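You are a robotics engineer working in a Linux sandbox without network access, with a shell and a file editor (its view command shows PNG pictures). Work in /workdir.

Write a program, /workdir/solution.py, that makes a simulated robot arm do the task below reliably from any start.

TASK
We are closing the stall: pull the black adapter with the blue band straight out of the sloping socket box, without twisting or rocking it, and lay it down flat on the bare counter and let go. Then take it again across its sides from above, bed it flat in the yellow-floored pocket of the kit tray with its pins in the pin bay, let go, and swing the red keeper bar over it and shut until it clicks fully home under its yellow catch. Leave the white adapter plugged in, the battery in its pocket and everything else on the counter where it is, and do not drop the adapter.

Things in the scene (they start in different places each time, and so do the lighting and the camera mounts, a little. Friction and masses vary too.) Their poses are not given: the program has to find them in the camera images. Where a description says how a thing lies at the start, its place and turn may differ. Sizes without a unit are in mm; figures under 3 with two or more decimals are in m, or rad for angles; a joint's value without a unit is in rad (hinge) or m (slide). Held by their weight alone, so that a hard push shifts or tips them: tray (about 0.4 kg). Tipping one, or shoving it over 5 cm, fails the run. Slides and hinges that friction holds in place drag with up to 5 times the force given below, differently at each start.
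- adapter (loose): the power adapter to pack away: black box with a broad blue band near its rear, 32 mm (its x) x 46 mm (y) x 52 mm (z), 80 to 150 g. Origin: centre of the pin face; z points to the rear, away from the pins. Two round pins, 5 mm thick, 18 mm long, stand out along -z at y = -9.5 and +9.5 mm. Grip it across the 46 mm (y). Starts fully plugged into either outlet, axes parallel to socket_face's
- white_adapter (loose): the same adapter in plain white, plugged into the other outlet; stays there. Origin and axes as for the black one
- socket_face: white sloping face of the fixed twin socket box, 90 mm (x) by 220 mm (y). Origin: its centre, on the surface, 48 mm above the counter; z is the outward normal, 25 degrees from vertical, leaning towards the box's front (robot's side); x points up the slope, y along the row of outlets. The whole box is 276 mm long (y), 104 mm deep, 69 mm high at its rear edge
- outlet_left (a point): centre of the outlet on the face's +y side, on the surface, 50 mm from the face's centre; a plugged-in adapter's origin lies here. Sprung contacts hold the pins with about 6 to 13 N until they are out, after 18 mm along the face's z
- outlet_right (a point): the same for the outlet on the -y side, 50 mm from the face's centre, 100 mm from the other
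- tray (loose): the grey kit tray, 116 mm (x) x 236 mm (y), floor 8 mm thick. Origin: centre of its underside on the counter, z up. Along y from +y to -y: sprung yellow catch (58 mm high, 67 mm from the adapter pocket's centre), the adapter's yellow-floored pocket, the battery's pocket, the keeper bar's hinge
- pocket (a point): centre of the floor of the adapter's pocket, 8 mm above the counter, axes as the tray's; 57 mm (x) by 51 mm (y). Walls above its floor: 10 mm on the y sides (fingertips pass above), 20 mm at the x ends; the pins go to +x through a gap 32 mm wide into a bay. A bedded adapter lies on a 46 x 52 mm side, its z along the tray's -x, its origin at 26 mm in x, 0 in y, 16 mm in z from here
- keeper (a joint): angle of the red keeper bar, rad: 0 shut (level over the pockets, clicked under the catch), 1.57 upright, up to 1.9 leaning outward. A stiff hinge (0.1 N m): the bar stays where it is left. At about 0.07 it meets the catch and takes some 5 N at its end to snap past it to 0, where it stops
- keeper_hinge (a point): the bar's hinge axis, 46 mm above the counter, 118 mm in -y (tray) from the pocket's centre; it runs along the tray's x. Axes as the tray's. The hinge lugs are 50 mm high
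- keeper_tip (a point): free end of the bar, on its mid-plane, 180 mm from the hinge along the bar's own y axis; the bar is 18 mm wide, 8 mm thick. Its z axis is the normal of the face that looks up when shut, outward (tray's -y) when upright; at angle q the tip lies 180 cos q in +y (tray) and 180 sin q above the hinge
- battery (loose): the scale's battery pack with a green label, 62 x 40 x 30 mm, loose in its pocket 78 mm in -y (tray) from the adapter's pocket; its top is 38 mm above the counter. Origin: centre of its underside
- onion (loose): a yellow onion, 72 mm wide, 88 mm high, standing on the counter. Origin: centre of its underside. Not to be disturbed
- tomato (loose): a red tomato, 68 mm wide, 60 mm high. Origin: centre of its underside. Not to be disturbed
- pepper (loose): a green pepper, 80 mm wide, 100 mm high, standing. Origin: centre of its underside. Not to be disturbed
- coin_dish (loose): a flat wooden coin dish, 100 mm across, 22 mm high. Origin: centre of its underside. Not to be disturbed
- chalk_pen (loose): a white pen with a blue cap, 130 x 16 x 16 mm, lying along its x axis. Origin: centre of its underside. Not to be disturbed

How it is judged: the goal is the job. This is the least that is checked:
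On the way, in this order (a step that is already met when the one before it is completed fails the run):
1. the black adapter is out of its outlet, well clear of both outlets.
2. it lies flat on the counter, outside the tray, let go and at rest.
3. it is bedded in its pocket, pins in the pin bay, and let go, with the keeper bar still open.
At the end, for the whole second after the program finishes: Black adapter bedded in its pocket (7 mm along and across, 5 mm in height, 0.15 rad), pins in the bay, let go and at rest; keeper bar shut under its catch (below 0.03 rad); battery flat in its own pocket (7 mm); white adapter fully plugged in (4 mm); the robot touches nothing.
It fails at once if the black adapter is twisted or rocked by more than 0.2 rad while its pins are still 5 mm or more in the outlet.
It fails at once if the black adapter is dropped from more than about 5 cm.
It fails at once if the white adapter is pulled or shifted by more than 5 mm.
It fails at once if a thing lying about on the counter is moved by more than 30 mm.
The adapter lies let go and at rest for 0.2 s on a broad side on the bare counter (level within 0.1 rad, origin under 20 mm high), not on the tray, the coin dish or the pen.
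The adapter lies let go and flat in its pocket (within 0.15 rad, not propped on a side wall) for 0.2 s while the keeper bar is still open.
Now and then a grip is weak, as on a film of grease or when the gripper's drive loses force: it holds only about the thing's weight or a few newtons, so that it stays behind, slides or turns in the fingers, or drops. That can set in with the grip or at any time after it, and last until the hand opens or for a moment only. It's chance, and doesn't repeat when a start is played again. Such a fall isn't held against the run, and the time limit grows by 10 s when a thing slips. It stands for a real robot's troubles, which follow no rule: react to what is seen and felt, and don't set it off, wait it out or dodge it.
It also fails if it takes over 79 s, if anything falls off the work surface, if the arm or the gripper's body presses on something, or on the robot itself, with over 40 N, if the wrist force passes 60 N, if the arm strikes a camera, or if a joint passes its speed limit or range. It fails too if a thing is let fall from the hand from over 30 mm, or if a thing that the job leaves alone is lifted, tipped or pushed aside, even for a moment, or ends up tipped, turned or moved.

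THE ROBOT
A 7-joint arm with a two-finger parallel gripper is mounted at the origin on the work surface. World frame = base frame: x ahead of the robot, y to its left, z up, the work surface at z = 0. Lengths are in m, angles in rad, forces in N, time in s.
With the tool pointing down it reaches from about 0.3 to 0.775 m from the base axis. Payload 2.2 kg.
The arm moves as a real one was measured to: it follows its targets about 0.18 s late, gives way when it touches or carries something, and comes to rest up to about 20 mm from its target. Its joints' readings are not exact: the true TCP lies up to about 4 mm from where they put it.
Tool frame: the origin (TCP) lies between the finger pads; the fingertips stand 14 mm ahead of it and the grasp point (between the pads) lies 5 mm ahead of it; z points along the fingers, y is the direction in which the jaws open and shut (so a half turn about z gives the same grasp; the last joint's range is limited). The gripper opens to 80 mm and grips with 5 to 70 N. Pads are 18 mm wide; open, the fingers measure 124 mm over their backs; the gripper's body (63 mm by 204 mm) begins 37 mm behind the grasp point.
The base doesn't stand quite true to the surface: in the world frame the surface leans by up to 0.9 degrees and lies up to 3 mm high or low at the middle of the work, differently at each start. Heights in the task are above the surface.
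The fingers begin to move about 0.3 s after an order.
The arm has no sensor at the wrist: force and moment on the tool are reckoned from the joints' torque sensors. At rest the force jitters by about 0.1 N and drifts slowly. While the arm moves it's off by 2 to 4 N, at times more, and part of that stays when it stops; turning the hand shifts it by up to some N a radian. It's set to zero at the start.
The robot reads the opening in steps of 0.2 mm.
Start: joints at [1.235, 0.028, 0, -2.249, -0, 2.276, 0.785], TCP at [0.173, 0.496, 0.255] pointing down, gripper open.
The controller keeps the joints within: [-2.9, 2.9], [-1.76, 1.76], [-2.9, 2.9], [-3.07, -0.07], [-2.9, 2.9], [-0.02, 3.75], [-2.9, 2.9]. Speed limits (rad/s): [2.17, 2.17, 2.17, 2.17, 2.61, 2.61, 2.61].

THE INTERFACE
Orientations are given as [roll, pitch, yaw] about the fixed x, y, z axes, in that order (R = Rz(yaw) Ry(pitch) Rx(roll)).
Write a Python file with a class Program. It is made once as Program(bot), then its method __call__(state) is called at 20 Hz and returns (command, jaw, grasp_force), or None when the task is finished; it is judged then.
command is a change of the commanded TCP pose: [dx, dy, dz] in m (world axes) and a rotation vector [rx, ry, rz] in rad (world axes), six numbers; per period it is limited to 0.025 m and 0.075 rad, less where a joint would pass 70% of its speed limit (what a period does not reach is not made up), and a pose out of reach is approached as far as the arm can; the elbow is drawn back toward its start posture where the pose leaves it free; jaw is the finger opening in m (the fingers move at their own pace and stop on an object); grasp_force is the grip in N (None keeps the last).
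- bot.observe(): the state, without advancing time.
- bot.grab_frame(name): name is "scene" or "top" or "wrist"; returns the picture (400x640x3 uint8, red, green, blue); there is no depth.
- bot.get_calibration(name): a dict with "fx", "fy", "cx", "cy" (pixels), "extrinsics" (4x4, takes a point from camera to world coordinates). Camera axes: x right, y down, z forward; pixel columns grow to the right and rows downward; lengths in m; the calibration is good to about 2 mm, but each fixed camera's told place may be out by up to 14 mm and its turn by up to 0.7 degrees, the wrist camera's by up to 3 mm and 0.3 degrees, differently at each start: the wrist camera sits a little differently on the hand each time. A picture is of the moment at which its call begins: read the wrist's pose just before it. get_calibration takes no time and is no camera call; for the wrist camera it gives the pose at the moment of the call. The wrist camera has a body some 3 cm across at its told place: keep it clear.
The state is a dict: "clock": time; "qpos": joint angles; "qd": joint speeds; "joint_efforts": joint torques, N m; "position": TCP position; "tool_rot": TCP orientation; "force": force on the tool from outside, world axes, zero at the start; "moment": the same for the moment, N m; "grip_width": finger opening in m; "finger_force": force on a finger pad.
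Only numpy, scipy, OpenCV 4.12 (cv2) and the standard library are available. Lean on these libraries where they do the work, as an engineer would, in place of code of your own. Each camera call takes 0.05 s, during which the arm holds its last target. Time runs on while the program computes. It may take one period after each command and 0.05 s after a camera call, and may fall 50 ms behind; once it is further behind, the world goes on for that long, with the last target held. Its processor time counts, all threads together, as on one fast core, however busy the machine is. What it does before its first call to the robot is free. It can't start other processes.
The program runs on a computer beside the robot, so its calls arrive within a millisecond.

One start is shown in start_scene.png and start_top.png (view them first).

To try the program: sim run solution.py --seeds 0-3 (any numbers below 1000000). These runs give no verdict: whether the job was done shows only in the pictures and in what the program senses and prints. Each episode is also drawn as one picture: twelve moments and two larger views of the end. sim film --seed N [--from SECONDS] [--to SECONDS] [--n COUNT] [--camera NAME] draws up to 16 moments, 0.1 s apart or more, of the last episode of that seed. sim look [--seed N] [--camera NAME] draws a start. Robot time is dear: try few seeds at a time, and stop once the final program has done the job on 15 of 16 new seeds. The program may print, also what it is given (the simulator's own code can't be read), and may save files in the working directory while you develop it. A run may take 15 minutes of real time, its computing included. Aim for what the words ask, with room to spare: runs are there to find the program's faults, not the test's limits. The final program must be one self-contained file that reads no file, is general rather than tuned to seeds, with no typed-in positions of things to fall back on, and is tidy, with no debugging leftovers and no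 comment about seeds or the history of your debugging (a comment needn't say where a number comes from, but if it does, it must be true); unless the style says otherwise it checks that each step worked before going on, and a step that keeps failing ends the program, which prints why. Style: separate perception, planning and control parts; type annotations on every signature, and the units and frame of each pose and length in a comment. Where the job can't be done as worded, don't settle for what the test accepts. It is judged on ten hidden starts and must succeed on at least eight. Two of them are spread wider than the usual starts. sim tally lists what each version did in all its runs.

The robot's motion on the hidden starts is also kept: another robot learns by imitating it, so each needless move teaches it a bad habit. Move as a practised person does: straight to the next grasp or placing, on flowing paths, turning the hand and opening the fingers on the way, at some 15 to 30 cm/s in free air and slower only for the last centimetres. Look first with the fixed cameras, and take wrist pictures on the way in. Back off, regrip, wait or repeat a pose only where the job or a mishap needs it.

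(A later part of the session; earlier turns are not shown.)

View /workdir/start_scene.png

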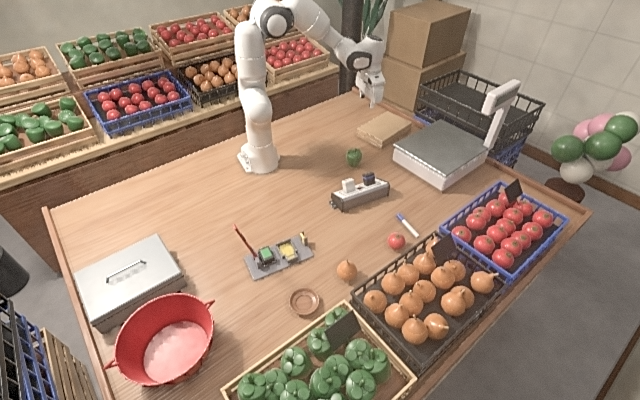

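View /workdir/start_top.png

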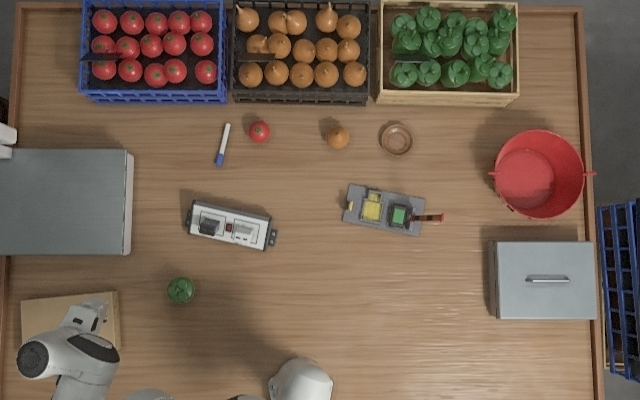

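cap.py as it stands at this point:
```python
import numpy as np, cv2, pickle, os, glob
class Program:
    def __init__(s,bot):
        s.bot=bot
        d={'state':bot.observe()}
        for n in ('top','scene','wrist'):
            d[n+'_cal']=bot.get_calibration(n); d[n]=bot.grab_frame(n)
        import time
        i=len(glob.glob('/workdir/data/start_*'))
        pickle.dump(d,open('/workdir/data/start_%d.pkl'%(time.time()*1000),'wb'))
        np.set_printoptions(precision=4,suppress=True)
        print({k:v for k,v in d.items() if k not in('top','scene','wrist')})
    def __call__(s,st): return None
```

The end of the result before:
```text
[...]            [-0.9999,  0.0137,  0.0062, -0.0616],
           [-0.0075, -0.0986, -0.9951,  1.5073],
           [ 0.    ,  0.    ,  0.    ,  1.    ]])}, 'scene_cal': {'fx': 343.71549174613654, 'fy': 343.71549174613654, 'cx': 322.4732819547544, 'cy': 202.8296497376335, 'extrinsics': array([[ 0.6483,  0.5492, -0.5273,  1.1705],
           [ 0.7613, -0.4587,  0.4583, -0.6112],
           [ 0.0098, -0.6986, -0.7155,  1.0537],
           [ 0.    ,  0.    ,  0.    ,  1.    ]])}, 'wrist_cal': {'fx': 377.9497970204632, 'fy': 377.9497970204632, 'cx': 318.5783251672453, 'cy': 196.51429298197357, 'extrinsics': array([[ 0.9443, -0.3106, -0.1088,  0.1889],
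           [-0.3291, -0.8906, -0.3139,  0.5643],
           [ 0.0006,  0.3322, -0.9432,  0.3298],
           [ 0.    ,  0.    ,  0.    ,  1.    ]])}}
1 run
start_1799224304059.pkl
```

```bash
cd /workdir; rm data/*; sed -i '/print(/d' cap.py; for s in $(seq 0 15); do sim run cap.py --seeds $s >/dev/null; mv data/start_*.pkl data/s$s.pkl; done; ls data pics
cat > v.py <<'E'
import pickle,cv2,numpy as np
ims=[]
for s in range(16):
    d=pickle.load(open(f'data/s{s}.pkl','rb'))
    ims.append(d['top'][70:340,110:510,::-1])
cv2.imwrite('m.png',np.vstack([np.hstack(ims[i*4:i*4+4]) for i in range(4)]))
d=pickle.load(open(f'data/s0.pkl','rb'))
cv2.imwrite('m2.png',cv2.resize(d['top'][140:300,160:480,::-1],None,fx=5,fy=5,interpolation=cv2.INTER_CUBIC))
cv2.imwrite('m3.png',cv2.resize(d['scene'][140:300,200:440,::-1],None,fx=6,fy=6,interpolation=cv2.INTER_CUBIC))
E
python3 v.py
```

View /workdir/m.png

View /workdir/m2.png

View /workdir/m3.png

```text
data:
s0.pkl
s1.pkl
s10.pkl
s11.pkl
s12.pkl
s13.pkl
s14.pkl
s15.pkl
s2.pkl
s3.pkl
s4.pkl
s5.pkl
s6.pkl
s7.pkl
s8.pkl
s9.pkl

pics:
look_1.png
look_2.png
look_3.png
```

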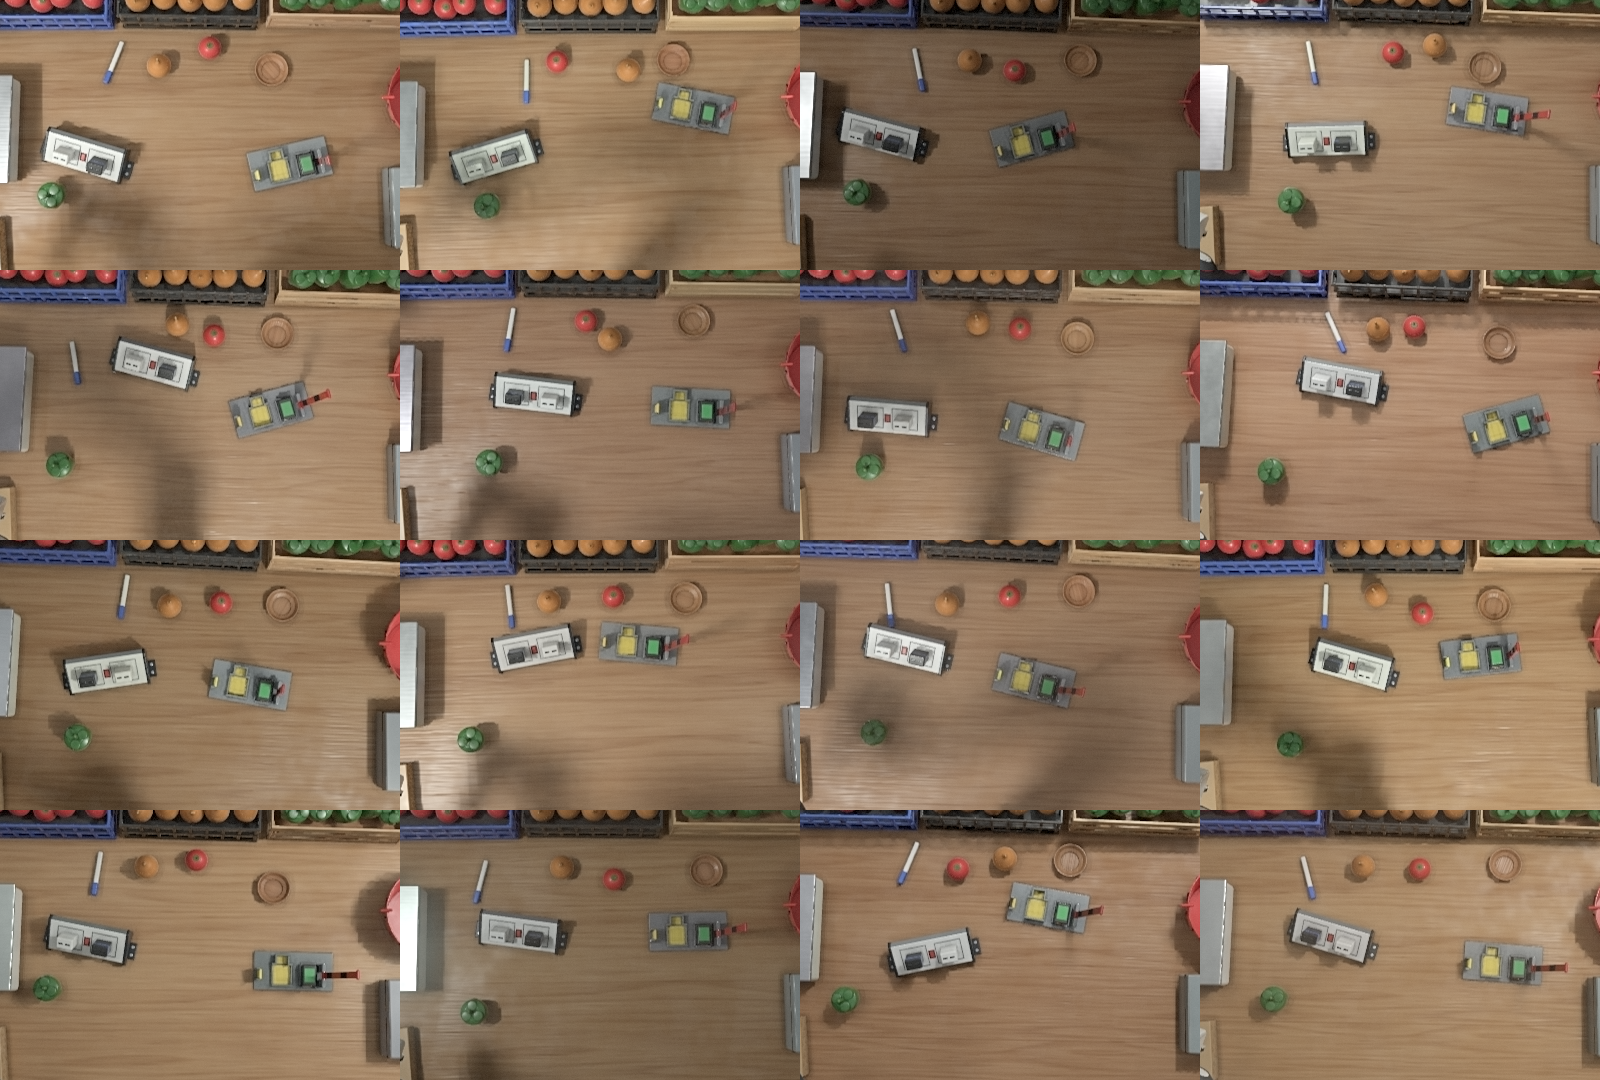

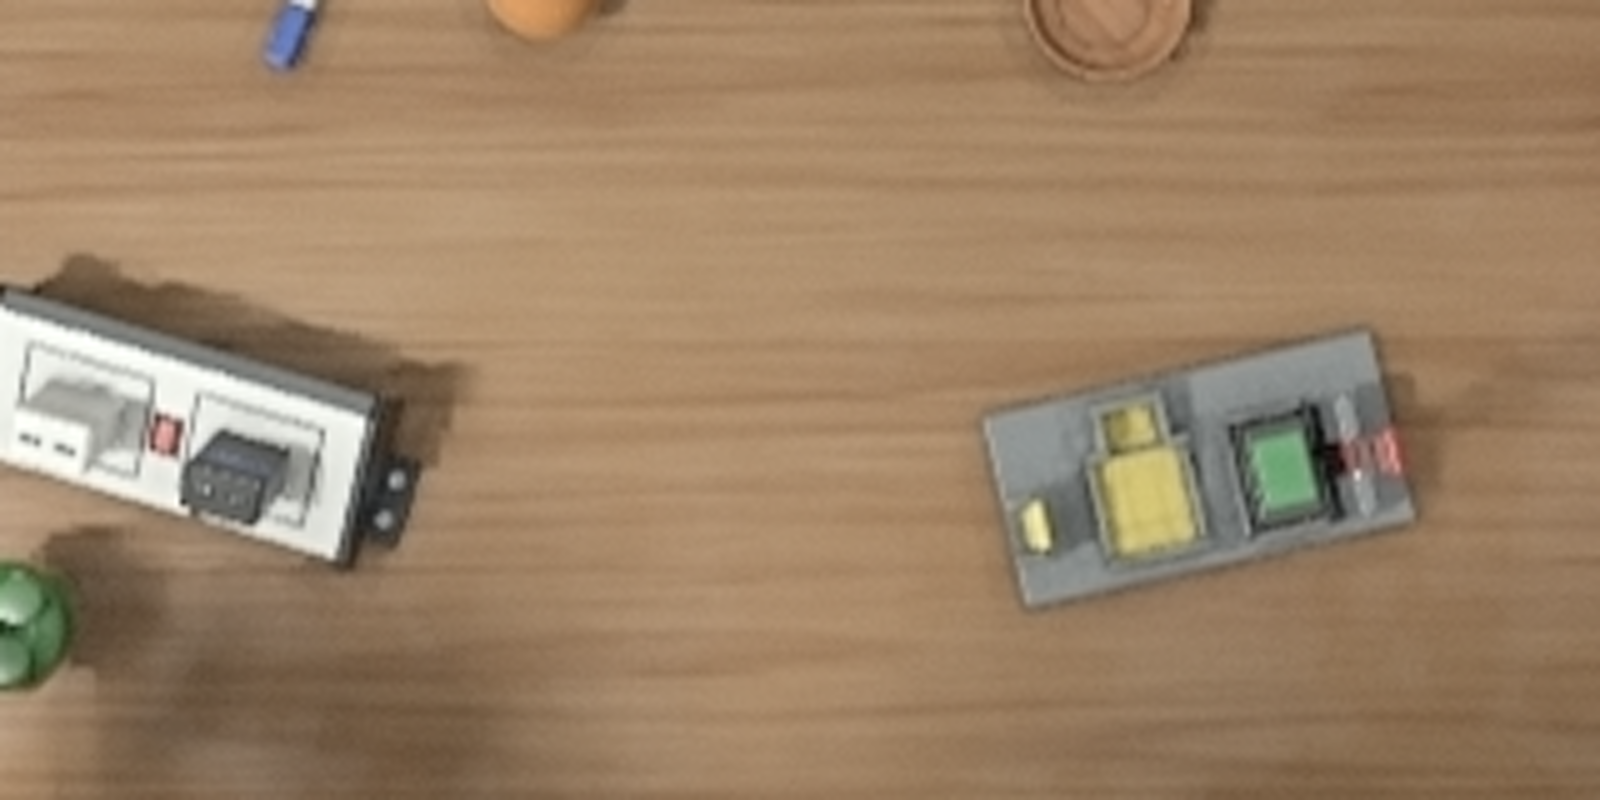

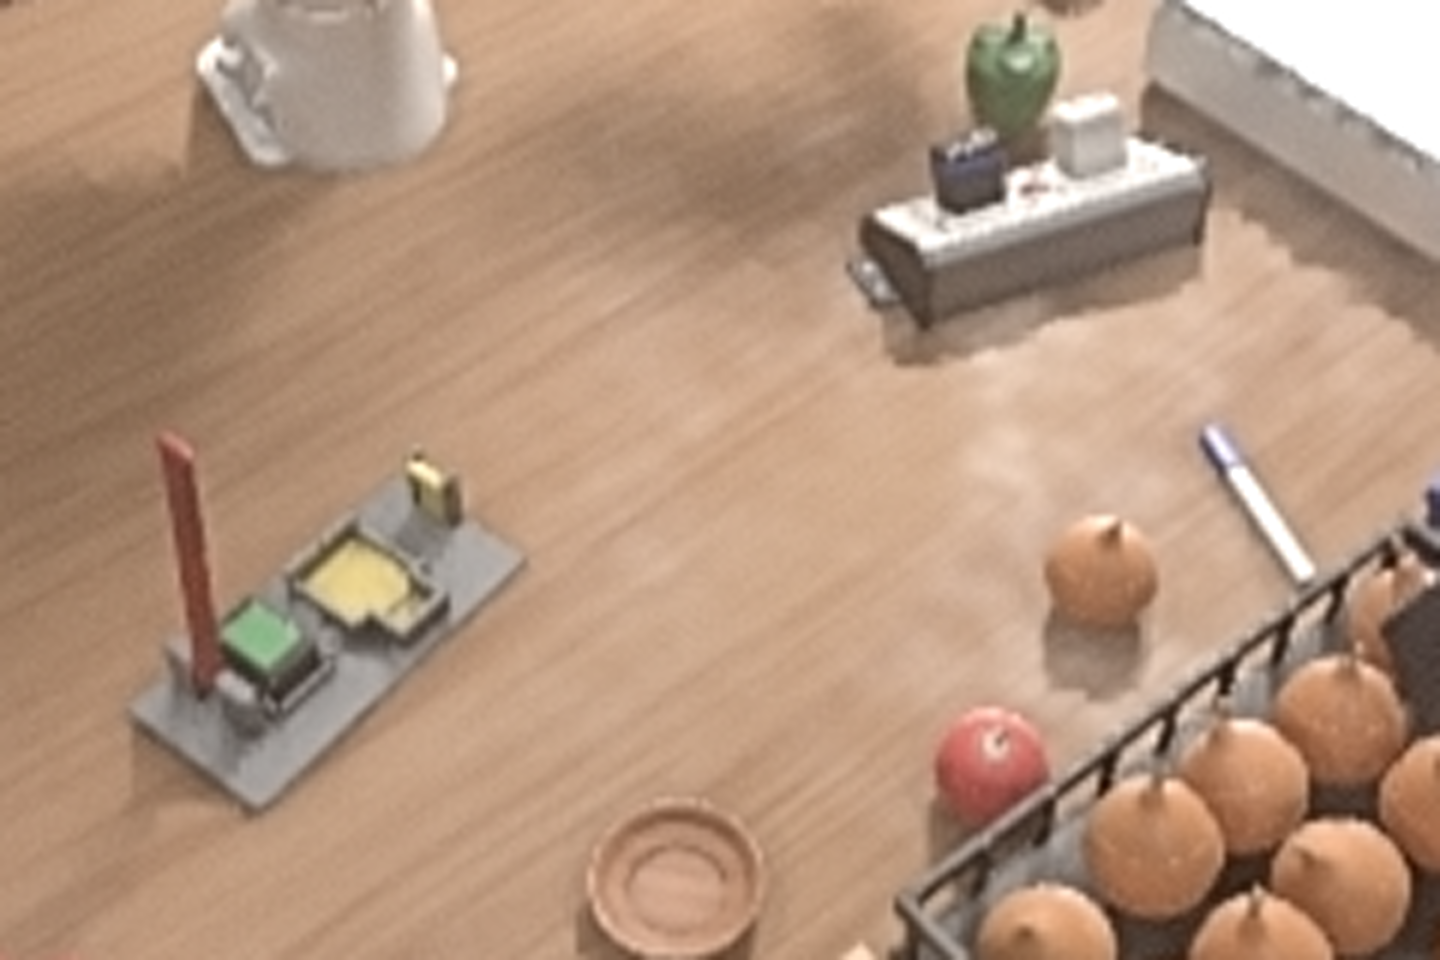

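```bash
cd /workdir; cat > kin.py <<'E'
import numpy as np
from scipy.spatial.transform import Rotation as Ro
DH=[(0,.333,0),(0,0,-np.pi/2),(0,.316,np.pi/2),(.0825,0,np.pi/2),(-.0825,.384,-np.pi/2),(0,0,np.pi/2),(.088,0,np.pi/2)]
Q0=np.array([1.235,0.028,0,-2.249,0,2.276,.785])
def fk(q,all=False):
    T=np.eye(4);Ts=[]
    for (a,d,al),t in zip(DH,q):
        c,s,ca,sa=np.cos(t),np.sin(t),np.cos(al),np.sin(al)
        T=T@np.array([[c,-s,0,a],[s*ca,c*ca,-sa,-d*sa],[s*sa,c*sa,ca,d*ca],[0,0,0,1]]);Ts.append(T)
    E=np.eye(4);E[:3,:3]=Ro.from_euler('z',-np.pi/4).as_matrix();E[2,3]=.107+.1034
    return (T@E,Ts) if all else T@E
def ik(p,R,q=None):
    q=Q0.copy() if q is None else q.copy()
    for i in range(300):
        T,Ts=fk(q,True)
        e=np.r_[p-T[:3,3],Ro.from_matrix(R@T[:3,:3].T).as_rotvec()]
        J=np.array([np.r_[np.cross(t[:3,2],T[:3,3]-t[:3,3]),t[:3,2]] for t in Ts]).T
        Ji=J.T@np.linalg.inv(J@J.T+1e-4*np.eye(6))
        d=Ji@e+(np.eye(7)-Ji@J)@(0.1*(Q0-q)*np.array([0,0,1,0,0,0,0]))
        q+=d*min(1,.1/np.abs(d).max())
    return q,np.linalg.norm(e)
def tool(yaw,th): return Ro.from_euler('z',yaw).as_matrix()@Ro.from_euler('y',-th).as_matrix()@np.diag([1,-1,-1.])
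if __name__=='__main__':
    np.set_printoptions(precision=2,suppress=True)
    import pickle
    for s in range(4):
        d=pickle.load(open(f'data/s{s}.pkl','rb'));st=d['state']
        T=fk(st['qpos']);print((T[:3,3]-st['position'])*1000)
        print((np.linalg.inv(T)@d['wrist_cal']['extrinsics'])[:3]*[1,1,1,1000],d['wrist_cal']['fx'],d['wrist_cal']['cx'])
    for th in (-20,-30):
        for p in [(.4,.35),(.55,.3),(.65,.15),(.68,.3)]:
            for yaw in (-.35,.35):
                print('grasp',th,p,yaw,*ik(np.r_[p,.08],tool(yaw,np.radians(th))),ik(np.r_[p,.18],tool(yaw,np.radians(th)))[1].round(3))
    for th in (35,45):
        for p in [(.35,0),(.4,0),(.45,0),(.5,0),(.55,0),(.4,.15)]:
            print('lay',th,p,*ik(np.r_[p,.016],tool(0,np.radians(th))))
E
python3 kin.py
```

```text
[-0.01 -0.02 -4.8 ]
[[  0.    -0.94  -0.33  70.2 ]
 [  1.     0.     0.    -7.63]
 [ -0.    -0.33   0.94 -82.91]] 377.9497970204632 318.5783251672453
[-0.01 -0.02 -4.8 ]
[[  0.    -0.94  -0.33  70.2 ]
 [  1.     0.     0.    -7.63]
 [ -0.    -0.33   0.94 -82.92]] 377.9497970204632 318.5783251672453
[-0.01 -0.02 -4.8 ]
[[  0.    -0.94  -0.33  70.2 ]
 [  1.     0.     0.    -7.63]
 [ -0.    -0.33   0.94 -82.92]] 377.9497970204632 318.5783251672453
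[-0.01 -0.02 -4.8 ]
[[  0.    -0.94  -0.33  70.2 ]
 [  1.     0.     0.    -7.63]
 [ -0.    -0.33   0.94 -82.91]] 377.9497970204632 318.5783251672453
grasp -20 (0.4, 0.35) -0.35 [ 0.65  0.45 -0.   -2.12  0.41  2.34  1.46] 1.3696666336758961e-11 0.0
grasp -20 (0.4, 0.35) 0.35 [ 0.69  0.5  -0.   -2.01  0.14  2.18  1.02] 8.30376476267948e-12 0.0
grasp -20 (0.55, 0.3) -0.35 [ 0.44  0.7  -0.   -1.67  0.29  2.1   1.39] 1.2677384270013936e-11 0.0
grasp -20 (0.55, 0.3) 0.35 [ 0.49  0.75 -0.   -1.56  0.05  1.97  0.89] 6.939252226115391e-12 0.0
grasp -20 (0.65, 0.15) -0.35 [ 0.18  0.85 -0.   -1.38  0.19  1.93  1.22] 8.593424083156984e-12 0.0
grasp -20 (0.65, 0.15) 0.35 [ 0.24  0.89 -0.   -1.31 -0.04  1.86  0.69] 5.920386020105476e-12 0.0
grasp -20 (0.68, 0.3) -0.35 [ 0.36  1.21 -0.   -0.74  0.22  1.68  1.44] 1.8776283770130472e-12 0.0
grasp -20 (0.68, 0.3) 0.35 [ 0.41  1.4   0.02 -0.38  0.    1.43  0.85] 0.013114612494933089 0.017
grasp -30 (0.4, 0.35) -0.35 [ 0.6   0.51 -0.   -2.03  0.51  2.15  1.37] 6.986042079469279e-12 0.0
grasp -30 (0.4, 0.35) 0.35 [ 0.67  0.6  -0.   -1.85  0.17  1.94  1.  ] 4.318329833598268e-12 0.0
grasp -30 (0.55, 0.3) -0.35 [ 0.4   0.79 -0.   -1.52  0.37  1.89  1.34] 5.160548485971226e-12 0.0
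grasp -30 (0.55, 0.3) 0.35 [ 0.48  0.89 -0.   -1.32  0.06  1.69  0.89] 2.2277113579720614e-12 0.0
grasp -30 (0.65, 0.15) -0.35 [ 0.15  0.99 -0.   -1.14  0.24  1.66  1.21] 2.6257113810570386e-12 0.0
grasp -30 (0.65, 0.15) 0.35 [ 0.24  1.07 -0.   -0.98 -0.05  1.53  0.69] 1.405202056825775e-12 0.0
grasp -30 (0.68, 0.3) -0.35 [ 0.25  1.4   0.28 -0.42  0.05  1.41  1.49] 0.023148702083825266 0.025
grasp -30 (0.68, 0.3) 0.35 [ 0.4   1.31  0.03 -0.54  0.    1.33  0.85] 0.05198099280532204 0.055
lay 35 (0.35, 0) [-0.    0.3   0.   -2.72 -3.14  2.65  3.93] 5.941123122259879e-11
lay 35 (0.4, 0) [-0.    0.37  0.   -2.56 -3.14  2.74  3.93] 2.647780137382229e-10
lay 35 (0.45, 0) [-0.    0.45  0.   -2.4  -3.14  2.83  3.93] 2.975753323056151e-09
lay 35 (0.5, 0) [-0.    0.53  0.   -2.23 -3.14  2.91  3.92] 4.135720864152957e-08
lay 35 (0.55, 0) [-0.02  0.62  0.02 -2.04 -3.12  3.01  3.89] 4.5890336812198805e-07
lay 35 (0.4, 0.15) [ 0.36  0.41 -0.   -2.49 -2.59  2.75  3.7 ] 7.53311098682874e-11
lay 45 (0.35, 0) [ 0.    0.31 -0.   -2.82 -3.14  2.37  3.93] 7.958698883650945e-11
lay 45 (0.4, 0) [ 0.    0.36 -0.   -2.67 -3.14  2.47  3.93] 4.641842398626991e-11
lay 45 (0.45, 0) [-0.    0.43  0.   -2.51 -3.14  2.56  3.93] 3.3619675843291545e-12
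lay 45 (0.5, 0) [-0.    0.5   0.   -2.35 -3.14  2.65  3.93] 1.4909454284880053e-10
lay 45 (0.55, 0) [-0.    0.58  0.   -2.17 -3.14  2.74  3.93] 1.2876035767751162e-09
lay 45 (0.4, 0.15) [ 0.42  0.4  -0.   -2.58 -2.64  2.5   3.81] 3.511279790043414e-11
```

```bash
cd /workdir; cat > ex.py <<'E'
import numpy as np, cv2, pickle
from scipy.spatial.transform import Rotation as Ro, Slerp
def tool(yaw,th): return Ro.from_euler('z',yaw)*Ro.from_euler('y',-th)*Ro.from_matrix(np.diag([1,-1,-1.]))
def ray(cal,uv,z):
    T=cal['extrinsics'];d=T[:3,:3]@np.array([(uv[0]-cal['cx'])/cal['fx'],(uv[1]-cal['cy'])/cal['fy'],1]);return T[:3,3]+d*(z-T[2,3])/d[2]
class Program:
    def __init__(s,bot):
        s.bot=bot;s.st=bot.observe();s.p=s.st['position'].copy();s.R=Ro.from_euler('xyz',s.st['tool_rot']);s.log=[];s.fr=[];s.g=s.run();s.jaw=.08
    def move(s,p,R,T,hold=1.0):
        p0,sl=s.p.copy(),Slerp([0,1],Ro.concatenate([s.R,R]));n=int(T*20)
        for i in range(1,n+1+int(hold*20)):
            u=min(1,i/n);u=u*u*(3-2*u);q=p0+(p-p0)*u;r=sl(u)
            c=np.r_[q-s.p,(r*s.R.inv()).as_rotvec()];s.p,s.R=q,r
            yield c,s.jaw,40
        s.fr.append((s.bot.get_calibration('wrist'),s.bot.observe(),s.bot.grab_frame('wrist')))
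    def run(s):
        cal=s.bot.get_calibration('top')
        b=ray(cal,(193,227),.048);t=ray(cal,(389,238),.008);print(b,t)
        by,ty=-.28,.24
        n=Ro.from_euler('z',by).apply([0,-.05,0])
        yield from s.move(b+n+[0,0,.2],tool(by,-.2),2)
        yield from s.move(b+n+[0,0,.13],tool(by,-.43),1)
        yield from s.move(b+n+[-.01,0,.085],tool(by,-.43),1)
        yield from s.move(b+n+[0,0,.2],tool(by,0),1,0)
        yield from s.move(np.array([.48,.03,.1]),tool(0,.7),2)
        yield from s.move(t+[0,0.04,.22],tool(ty,0),2)
        yield from s.move(t+[0,0.03,.13],tool(ty,0),1)
        yield from s.move(t+[0,0.03,.07],tool(ty,0),1)
        s.jaw=.046
        yield from s.move(t+[0,0.035,.07],tool(ty,0),.5)
        s.jaw=0
        yield from s.move(t+[0,0.04,.07],tool(ty,0),.5)
        pickle.dump((s.log,s.fr),open('/workdir/data/ex.pkl','wb'))
    def __call__(s,st):
        s.log.append((st,s.p.copy(),s.R.as_rotvec()));return next(s.g,None)
E
sim run ex.py --seeds 0
cat > v.py <<'E'
import pickle,cv2,numpy as np
from scipy.spatial.transform import Rotation as Ro
np.set_printoptions(precision=1,suppress=True,linewidth=200)
log,fr=pickle.load(open('data/ex.pkl','rb'))
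for st,p,r in log[::3]:
    print('%.2f'%st['clock'],p*1000,(st['position']-p)*1000,np.degrees((Ro.from_euler('xyz',st['tool_rot'])*Ro.from_rotvec(r).inv()).as_rotvec()),st['force'],round(st['grip_width']*1000,1))
ims=[f[2][:,:,::-1] for f in fr]
cv2.imwrite('m.png',np.vstack([np.hstack([ims[i] for i in r]) for r in ((0,1),(2,4),(5,6),(7,9))]))
E
python3 v.py
```

View /workdir/m.png

```text
seed 0: ran (22.8 s)
  peaks (forces smoothed over 0.04 s; joint_speed as a share of its limit): {'wrist_N': 0.97, 'joint_speed': 0.72}
  printed:
    [0.45361186 0.30863654 0.048     ] [ 0.41534168 -0.25773503  0.008     ]
seed 0 drawn, picture: /workdir/pics/film_18_0.png
1 run
0.00 [172.8 495.2 252.1] [0. 0. 0.] [0. 0. 0.] [0. 0. 0.] 80.6
0.15 [177.1 491.4 252. ] [-4.3  3.8  0.1] [ 0.1 -0.2  1.4] [-0.  0. -0.] 80.6
0.30 [189.  480.9 251.8] [-13.7  13.1  -0. ] [ 0.3 -0.7  4.8] [-1.9 -0.7  0.3] 80.6
0.45 [207.3 464.9 251.5] [-20.7  22.8  -2. ] [ 0.4 -1.3  7.9] [-2.1 -0.5 -0.3] 80.1
0.60 [230.5 444.5 251.2] [-23.9  30.9  -5.2] [ 0.4 -1.9 10.1] [-0.6  0.5 -2.1] 79.9
0.75 [257.3 420.9 250.8] [-25.3  36.   -7.2] [ 0.5 -2.2 11.7] [ 0.9  1.8 -2. ] 79.9
0.90 [286.4 395.4 250.3] [-26.4  37.6  -7.1] [ 0.5 -2.5 12.8] [ 2.   0.6 -1.2] 79.9
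1.05 [316.3 369.1 249.9] [-27.   37.1  -6.1] [ 0.5 -2.6 13.3] [ 3.3 -0.4 -1.6] 79.9
1.20 [345.8 343.2 249.4] [-26.7  34.9  -5.7] [ 0.4 -2.6 13.3] [ 4.6 -0.9 -1.6] 79.9
1.35 [373.5 318.8 249. ] [-26.8  30.   -6.2] [ 0.4 -2.6 12.7] [ 3.9 -3.9 -0.7] 79.9
1.50 [398.1 297.2 248.6] [-27.4  23.   -5.8] [ 0.4 -2.6 11.6] [ 5.1 -3.1 -2.4] 79.9
1.65 [418.1 279.6 248.3] [-26.1  16.1  -3.1] [ 0.5 -2.5  9.9] [ 7.2 -4.6 -3.1] 79.9
1.80 [432.3 267.2 248.1] [-21.3   9.7  -1.4] [ 0.5 -2.3  7.6] [ 6.  -6.5 -3. ] 79.9
1.95 [439.3 261.  248. ] [-13.4   2.9  -1.9] [ 0.2 -1.9  4.9] [ 6.6 -6.1 -3.1] 79.9
2.10 [439.8 260.6 248. ] [-5.  -3.6 -3.1] [-0.1 -1.6  2.3] [ 5.2 -6.5 -4.1] 79.9
2.25 [439.8 260.6 248. ] [-2.3 -5.1 -3.9] [-0.2 -1.4  1.4] [ 4.6 -6.1 -4.2] 79.9
2.40 [439.8 260.6 248. ] [-2.6 -3.8 -3.9] [-0.3 -1.4  1.3] [ 4.8 -6.6 -4.7] 79.9
2.55 [439.8 260.6 248. ] [-3.  -3.  -3.8] [-0.3 -1.4  1.2] [ 5.2 -7.2 -4.7] 79.9
2.70 [439.8 260.6 248. ] [-3.  -3.  -3.9] [-0.2 -1.4  1.2] [ 5.4 -7.3 -4.7] 79.9
2.85 [439.8 260.6 248. ] [-2.9 -3.1 -3.9] [-0.2 -1.3  1.2] [ 5.3 -7.3 -4.7] 79.9
3.00 [439.8 260.6 248. ] [-2.9 -3.  -3.9] [-0.2 -1.3  1.2] [ 5.5 -7.3 -4.7] 79.9
3.20 [439.8 260.6 243.7] [-3.  -2.9  0.3] [-0.4 -2.   1.2] [ 5.7 -7.3 -4.6] 79.9
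3.35 [439.8 260.6 232.9] [-4.  -3.2  9.3] [-0.9 -3.5  0.9] [ 5.7 -7.4 -3.2] 79.9
3.50 [439.8 260.6 218.2] [-5.7 -3.3 16.4] [-1.5 -4.5 -0.1] [ 4.1 -6.7 -1.5] 79.9
3.65 [439.8 260.6 202.6] [-6.9 -3.3 18.5] [-1.9 -4.9 -0.6] [ 4.4 -7.9 -3.1] 79.9
3.80 [439.8 260.6 188.9] [-6.9 -3.9 15.9] [-2.1 -4.6 -0.7] [ 4.5 -8.6 -2.8] 79.9
3.95 [439.8 260.6 180. ] [-6.2 -4.5  9.3] [-2.  -3.6 -0.7] [ 3.7 -8.3 -2.7] 79.9
4.10 [439.8 260.6 178. ] [-5.2 -4.5 -0.2] [-1.8 -2.2 -0.7] [ 3.9 -7.1 -3. ] 79.9
4.25 [439.8 260.6 178. ] [-3.9 -4.1 -5.2] [-1.8 -1.5 -0.7] [ 4.9 -7.3 -2.8] 79.9
4.40 [439.8 260.6 178. ] [-3.4 -2.9 -4.9] [-1.6 -1.4 -0.6] [ 4.1 -7.9 -4.1] 79.9
4.55 [439.8 260.6 178. ] [-3.2 -2.  -4.2] [-1.4 -1.4 -0.6] [ 4.4 -8.2 -4. ] 79.9
4.70 [439.8 260.6 178. ] [-3.2 -1.7 -4.2] [-1.3 -1.3 -0.6] [ 4.2 -8.2 -4.1] 79.9
4.85 [439.8 260.6 178. ] [-3.3 -1.5 -4.2] [-1.2 -1.2 -0.6] [ 4.3 -8.5 -4.3] 79.9
5.00 [439.8 260.6 178. ] [-3.4 -1.3 -4.2] [-1.1 -1.2 -0.6] [ 4.1 -8.4 -4.5] 79.9
5.20 [439.5 260.6 176.7] [-3.3 -1.1 -2.9] [-1.  -1.1 -0.6] [ 4.1 -8.7 -4.3] 79.9
5.35 [438.2 260.6 171. ] [-2.1 -0.9  2.9] [-0.9 -1.1 -0.6] [ 4.2 -8.5 -4.2] 79.9
5.50 [436.3 260.6 162.2] [-1.  -0.6  9.9] [-0.9 -0.8 -0.6] [ 4.7 -8.6 -3.6] 79.9
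5.65 [434.  260.6 152.1] [-0.5 -0.5 14. ] [-1.1 -0.3 -0.5] [ 4.1 -8.3 -3.1] 79.9
5.80 [432.  260.6 142.7] [ 1.1  0.2 13.9] [-1.3 -0.1 -0.6] [ 4.5 -8.  -3.3] 79.9
5.95 [430.4 260.6 135.7] [ 1.2  0.5 10.1] [-1.5 -0.1 -0.5] [ 5.6 -8.7 -3.8] 79.9
6.10 [429.8 260.6 133. ] [0.2 0.4 4.3] [-1.6 -0.  -0.5] [ 5.1 -7.  -4.4] 79.9
6.25 [429.8 260.6 133. ] [-0.7  0.5  0.2] [-1.6  0.  -0.5] [ 5.6 -7.8 -4.4] 79.9
6.40 [429.8 260.6 133. ] [-0.7  0.6 -0.1] [-1.5  0.1 -0.5] [ 5.7 -7.8 -4.2] 79.9
6.55 [429.8 260.6 133. ] [-0.6  0.7 -0. ] [-1.4  0.1 -0.6] [ 5.6 -7.8 -4.1] 79.9
6.70 [429.8 260.6 133. ] [-0.6  0.9  0.1] [-1.3  0.1 -0.6] [ 5.6 -7.5 -4.2] 79.9
6.85 [429.8 260.6 133. ] [-0.6  1.1  0.1] [-1.2  0.1 -0.6] [ 5.4 -7.5 -4.5] 79.9
7.00 [429.8 260.6 133. ] [-0.6  1.3  0.2] [-1.2  0.2 -0.6] [ 5.1 -7.5 -4.5] 79.9
7.20 [429.9 260.6 133.8] [-0.6  1.5 -0.5] [-1.   0.3 -0.6] [ 5.1 -7.4 -4.6] 79.9
7.35 [430.8 260.6 145. ] [ -1.    1.9 -11.6] [-0.3  2.5 -0.7] [ 4.8 -8.1 -4.9] 79.9
7.50 [432.6 260.6 165.4] [  1.4   3.2 -29.5] [ 1.1  5.2 -0.4] [ 5.4 -7.7 -6.2] 79.9
7.65 [434.8 260.6 190.5] [  5.6   2.5 -40.8] [1.9 6.9 0.3] [ 6.7 -7.3 -6.5] 79.9
7.80 [437.  260.6 215.6] [  8.    3.2 -40.2] [1.9 7.2 0.6] [ 6.4 -7.1 -5.1] 79.9
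7.95 [438.8 260.6 236. ] [  7.4   5.  -31.2] [1.5 6.2 0.7] [ 5.6 -8.  -3.3] 79.9
8.10 [439.7 260.6 247.2] [  5.7   5.2 -17.8] [0.9 4.  0.7] [ 6.7 -6.8 -2. ] 79.9
8.30 [440.1 258.9 246.9] [ 3.3  5.2 -1. ] [0.3 1.5 0.6] [ 5.1 -8.2 -0.5] 79.9
8.45 [441.5 250.7 241.6] [ 1.3 12.   4. ] [0.4 2.3 0.2] [ 5.3 -7.7  0.7] 79.9
8.60 [444.  236.6 232.6] [ 0.5 21.4  6.8] [ 0.5  3.5 -0.2] [ 5.4 -7.6  0.8] 79.9
8.75 [447.2 217.9 220.6] [ 1.2 28.7  8.8] [ 0.4  4.4 -0.9] [ 5.7 -6.2  0.4] 79.9
8.90 [451.1 195.6 206.3] [ 2.3 32.7 10.8] [ 0.4  5.  -1.4] [ 5.3 -6.5  0.6] 79.9
9.05 [455.4 171.  190.5] [ 3.  34.  12.7] [ 0.3  5.4 -1.5] [ 3.8 -7.8  0.4] 79.9
9.20 [459.9 145.3 174. ] [ 2.1 32.7 16.2] [ 0.1  5.4 -1.4] [ 5.7 -7.1  2.7] 79.9
9.35 [464.4 119.5 157.5] [-1.1 31.  21.4] [-0.3  5.2 -1.5] [ 7.1 -6.1  2.5] 79.9
9.50 [468.7  95.  141.7] [-5.9 35.6 26.5] [-0.2  6.1 -2. ] [ 7.1 -6.6  1.6] 79.9
9.65 [472.6  72.7 127.4] [-13.8  45.9  31.8] [ 0.2  8.  -2.7] [ 4.7 -7.7  3.2] 79.9
9.80 [475.8  54.  115.4] [-18.3  54.5  38.4] [ 0.5  9.3 -3.4] [ 5.1 -7.8  3.6] 79.9
9.95 [478.3  39.9 106.4] [-19.4  59.4  42.8] [ 0.6  9.9 -3.9] [ 4.9 -8.1  5.7] 79.9
10.10 [479.7  31.7 101.1] [-19.3  62.4  42.6] [ 0.6  9.8 -3.9] [ 3.9 -6.7  6. ] 79.9
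10.25 [480.  30. 100.] [-16.9  60.4  38.1] [ 0.8  9.9 -3.6] [ 4.9 -6.6  5. ] 79.9
10.40 [480.  30. 100.] [-15.5  55.2  35.5] [ 1.  10.  -3.8] [ 5.  -6.7  4.7] 79.9
10.55 [480.  30. 100.] [-14.9  55.6  35.9] [ 1.2  9.9 -3.9] [ 4.6 -6.9  4.4] 79.9
10.70 [480.  30. 100.] [-14.8  58.5  36.2] [ 1.2  9.7 -3.6] [ 5.4 -7.8  4.5] 79.9
10.85 [480.  30. 100.] [-14.6  59.5  36.5] [ 1.2  9.7 -3.5] [ 5.  -7.9  4.9] 79.9
11.00 [480.  30. 100.] [-14.3  59.3  36.8] [ 1.2  9.6 -3.6] [ 5.1 -7.7  4.3] 79.9
11.15 [480.  30. 100.] [-14.   59.1  37. ] [ 1.3  9.6 -3.7] [ 4.7 -7.7  4.1] 79.9
11.35 [479.5  28.2 100.9] [-13.3  61.   36.4] [ 1.4  9.2 -3.8] [ 4.2 -7.7  3.7] 79.9
11.50 [477.2  19.4 105.5] [-10.6  68.8  31.9] [ 1.5  7.8 -4.4] [ 3.6 -7.   3.2] 79.9
11.65 [473.3   4.2 113.3] [-2.4 79.9 26. ] [ 1.2  6.1 -5.3] [ 3.9 -5.3  3.9] 79.9
11.80 [468.  -15.9 123.7] [ 5.5 90.6 16.9] [ 1.2  5.1 -6. ] [ 6.4 -5.2  2.7] 79.9
11.95 [461.8 -39.8 136.1] [ 12.  103.7   7.7] [ 1.4  3.2 -6.9] [ 7.8 -5.3  1.7] 79.9
12.10 [454.9 -66.2 149.7] [ 18.3 121.5  -0.4] [ 1.6  0.3 -8. ] [ 6.5 -6.2  1.2] 79.9
12.25 [447.7 -93.9 164. ] [ 25.  144.6  -8.1] [ 2.  -3.2 -9.1] [ 5.9 -5.2  0.9] 79.9
12.40 [ 440.5 -121.5  178.3] [ 32.  167.1 -16.2] [  2.5  -7.  -10.2] [ 4.6 -4.5  1.5] 79.9
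12.55 [ 433.6 -147.9  191.9] [ 37.  180.6 -25. ] [  1.9  -9.9 -11.3] [ 6.7 -3.9  1.9] 79.9
12.70 [ 427.3 -171.8  204.3] [ 36.9 183.3 -30.7] [  0.8 -10.5 -11.5] [ 6.8 -4.3  0.7] 79.9
12.85 [ 422.1 -192.   214.7] [ 31.5 179.2 -29.6] [ -0.4 -10.2 -11.2] [ 6.8 -4.7  1. ] 79.9
13.00 [ 418.1 -207.1  222.5] [ 27.6 172.3 -24.3] [ -1.3  -9.7 -10.9] [ 7.  -5.7  1. ] 79.9
13.15 [ 415.8 -215.9  227.1] [ 25.1 166.2 -19.1] [ -1.6  -8.8 -10.6] [ 7.  -5.1  0.3] 79.9
13.30 [ 415.3 -217.7  228. ] [ 23.3 159.5 -14.8] [ -1.7  -7.7 -10.2] [ 5.6 -6.6 -0.4] 79.9
13.45 [ 415.3 -217.7  228. ] [ 22.9 156.5 -13.5] [ -1.7  -7.2 -10. ] [ 4.1 -5.3 -0. ] 79.9
13.60 [ 415.3 -217.7  228. ] [ 22.6 156.3 -13.6] [ -1.7  -7.1 -10. ] [ 4.1 -5.2  0. ] 79.9
13.75 [ 415.3 -217.7  228. ] [ 22.6 156.3 -13.6] [ -1.7  -7.1 -10. ] [ 4.3 -5.3 -0.1] 79.9
13.90 [ 415.3 -217.7  228. ] [ 22.6 156.4 -13.6] [ -1.7  -7.1 -10. ] [ 4.2 -5.2  0.1] 79.9
14.05 [ 415.3 -217.7  228. ] [ 22.6 156.5 -13.6] [ -1.6  -7.1 -10. ] [ 4.  -5.2  0.1] 79.9
14.20 [ 415.3 -217.7  228. ] [ 22.6 156.5 -13.6] [ -1.6  -7.1 -10. ] [ 4.  -5.2  0.1] 79.9
14.40 [ 415.3 -218.   225.5] [ 22.6 156.9 -11. ] [ -1.6  -7.1 -10. ] [ 4.1 -5.4  0.1] 79.9
14.55 [ 415.3 -219.3  213.9] [ 22.6 158.    0.5] [ -1.5  -7.1 -10. ] [ 3.8 -5.4  0.1] 79.9
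14.70 [ 415.3 -221.3  196.3] [ 21.8 159.2  15.4] [ -1.5  -6.8 -10.2] [ 4.3 -5.4  1.1] 79.9
14.85 [ 415.3 -223.5  176.3] [ 21.3 160.1  23.4] [ -1.3  -6.7 -10.3] [ 5.  -6.1  1.8] 79.9
15.00 [ 415.3 -225.6  157.4] [ 20.9 160.4  22.1] [ -1.3  -6.6 -10.2] [ 4.8 -5.5  1.1] 79.9
15.15 [ 415.3 -227.1  143.5] [ 20.8 160.   15. ] [ -1.2  -6.5 -10.1] [ 3.6 -6.4  1.6] 79.9
15.30 [ 415.3 -227.7  138. ] [ 20.4 158.9   3.3] [ -1.2  -6.3 -10. ] [ 5.6 -7.1  1.6] 79.9
15.45 [ 415.3 -227.7  138. ] [ 19.6 158.1  -6.3] [ -1.1  -6.1 -10. ] [ 5.1 -6.6  0.4] 79.9
15.60 [ 415.3 -227.7  138. ] [ 19.3 157.8  -7.8] [ -1.1  -6.1 -10. ] [ 4.7 -7.   0.9] 79.9
15.75 [ 415.3 -227.7  138. ] [ 19.4 157.7  -7.8] [ -1.1  -6.1 -10.1] [ 5.2 -6.8  0.7] 79.9
15.90 [ 415.3 -227.7  138. ] [ 19.4 157.6  -7.8] [ -1.1  -6.1 -10.1] [ 5.  -6.6  0.7] 79.9
16.05 [ 415.3 -227.7  138. ] [ 19.4 157.6  -7.8] [ -1.1  -6.1 -10.1] [ 4.9 -6.6  0.7] 79.9
16.20 [ 415.3 -227.7  138. ] [ 19.4 157.6  -7.8] [ -1.1  -6.1 -10.1] [ 5.  -6.6  0.6] 79.9
16.40 [ 415.3 -227.7  137.6] [ 19.4 157.6  -7.4] [ -1.1  -6.1 -10.1] [ 4.8 -6.6  0.7] 79.9
16.55 [ 415.3 -227.7  131.8] [ 19.5 157.6  -1.5] [ -1.1  -6.1 -10.1] [ 4.9 -6.4  0.6] 79.9
16.70 [ 415.3 -227.7  121.1] [ 20.  157.4   8. ] [ -1.2  -6.3 -10. ] [ 4.2 -6.   0.9] 79.9
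16.85 [ 415.3 -227.7  108. ] [ 20.2 157.1  14. ] [-1.2 -6.4 -9.8] [ 5.1 -5.9  1.3] 79.9
17.00 [ 415.3 -227.7   94.9] [ 19.3 156.9  14.3] [-1.2 -6.4 -9.5] [ 6.1 -7.6  1. ] 79.9
17.15 [ 415.3 -227.7   84.2] [ 17.4 156.8  10.5] [-1.2 -6.4 -9.3] [ 5.6 -6.   1.9] 79.9
17.30 [ 415.3 -227.7   78.4] [ 15.3 157.    3.9] [-1.1 -6.3 -9.1] [ 5.8 -6.3  0.7] 79.9
17.45 [ 415.3 -227.7   78. ] [ 14.6 157.1  -3.5] [-1.1 -6.2 -9.1] [ 5.1 -8.1  0.4] 79.9
17.60 [ 415.3 -227.7   78. ] [ 15.3 157.1  -5.8] [-1.1 -6.1 -9. ] [ 4.5 -8.4 -0.7] 79.9
17.75 [ 415.3 -227.7   78. ] [ 16.2 156.9  -5.4] [-1.2 -6.2 -9. ] [ 3.8 -7.9 -0.8] 79.9
17.90 [ 415.3 -227.7   78. ] [ 16.4 156.9  -5.3] [-1.2 -6.2 -9. ] [ 3.8 -7.7 -1. ] 79.9
18.05 [ 415.3 -227.7   78. ] [ 16.4 156.9  -5.3] [-1.2 -6.2 -9. ] [ 3.9 -7.7 -0.9] 79.9
18.20 [ 415.3 -227.7   78. ] [ 16.4 156.9  -5.3] [-1.2 -6.2 -9. ] [ 3.9 -7.7 -1. ] 79.9
18.35 [ 415.3 -227.7   78. ] [ 16.4 156.9  -5.3] [-1.2 -6.2 -9. ] [ 3.9 -7.8 -1.1] 79.9
18.55 [ 415.3 -226.7   78. ] [ 16.4 155.8  -5.3] [-1.3 -6.2 -9. ] [ 4.  -7.8 -0.9] 79.9
18.70 [ 415.3 -224.5   78. ] [ 16.5 154.2  -5.3] [-1.3 -6.2 -8.9] [ 3.9 -8.  -1.2] 79.9
18.85 [ 415.3 -222.9   78. ] [ 16.7 154.2  -5.3] [-1.3 -6.2 -8.6] [ 4.1 -8.4 -1.5] 69.2
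19.00 [ 415.3 -222.7   78. ] [ 17.  155.7  -5.3] [-1.3 -6.2 -8.4] [ 4.7 -9.1 -1.6] 54.3
19.15 [ 415.3 -222.7   78. ] [ 17.1 156.3  -5.3] [-1.3 -6.2 -8.3] [ 5.3 -9.1 -1.5] 46.5
19.30 [ 415.3 -222.7   78. ] [ 17.  156.   -5.3] [-1.3 -6.2 -8.3] [ 5.1 -8.7 -1.6] 46.1
19.45 [ 415.3 -222.7   78. ] [ 17.  155.9  -5.3] [-1.4 -6.2 -8.3] [ 5.1 -8.7 -1.7] 46.1
19.60 [ 415.3 -222.7   78. ] [ 17.  155.9  -5.3] [-1.4 -6.2 -8.3] [ 5.2 -8.6 -1.7] 46.1
19.75 [ 415.3 -222.7   78. ] [ 17.  155.9  -5.3] [-1.4 -6.2 -8.3] [ 5.2 -8.6 -1.6] 46.1
19.90 [ 415.3 -222.7   78. ] [ 17.  155.9  -5.3] [-1.4 -6.2 -8.3] [ 5.2 -8.5 -1.6] 46.1
20.10 [ 415.3 -221.7   78. ] [ 17.  154.8  -5.3] [-1.4 -6.2 -8.3] [ 5.2 -8.5 -1.5] 46.1
20.25 [ 415.3 -219.5   78. ] [ 17.1 153.2  -5.3] [-1.4 -6.2 -8.2] [ 5.2 -8.7 -1.7] 46.1
20.40 [ 415.3 -217.9   78. ] [ 17.4 153.2  -5.3] [-1.4 -6.2 -8. ] [ 5.3 -9.3 -1.3] 35.2
20.55 [ 415.3 -217.7   78. ] [ 17.7 155.   -5.3] [-1.4 -6.2 -7.9] [ 6.3 -9.3 -1.7] 20.4
20.70 [ 415.3 -217.7   78. ] [ 17.8 155.7  -5.3] [-1.4 -6.2 -7.9] [ 6.4 -9.  -1.8] 5.4
20.85 [ 415.3 -217.7   78. ] [ 17.7 155.4  -5.3] [-1.5 -6.2 -7.9] [ 6.3 -8.9 -1.5] 0.5
21.00 [ 415.3 -217.7   78. ] [ 17.7 155.2  -5.3] [-1.5 -6.2 -8. ] [ 6.2 -8.6 -1.7] 0.5
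21.15 [ 415.3 -217.7   78. ] [ 17.7 155.2  -5.3] [-1.5 -6.2 -8. ] [ 6.3 -8.6 -1.7] 0.5
21.30 [ 415.3 -217.7   78. ] [ 17.7 155.3  -5.3] [-1.5 -6.2 -7.9] [ 6.2 -8.4 -1.6] 0.5
21.45 [ 415.3 -217.7   78. ] [ 17.7 155.3  -5.3] [-1.5 -6.2 -7.9] [ 6.2 -8.4 -1.6] 0.5
```

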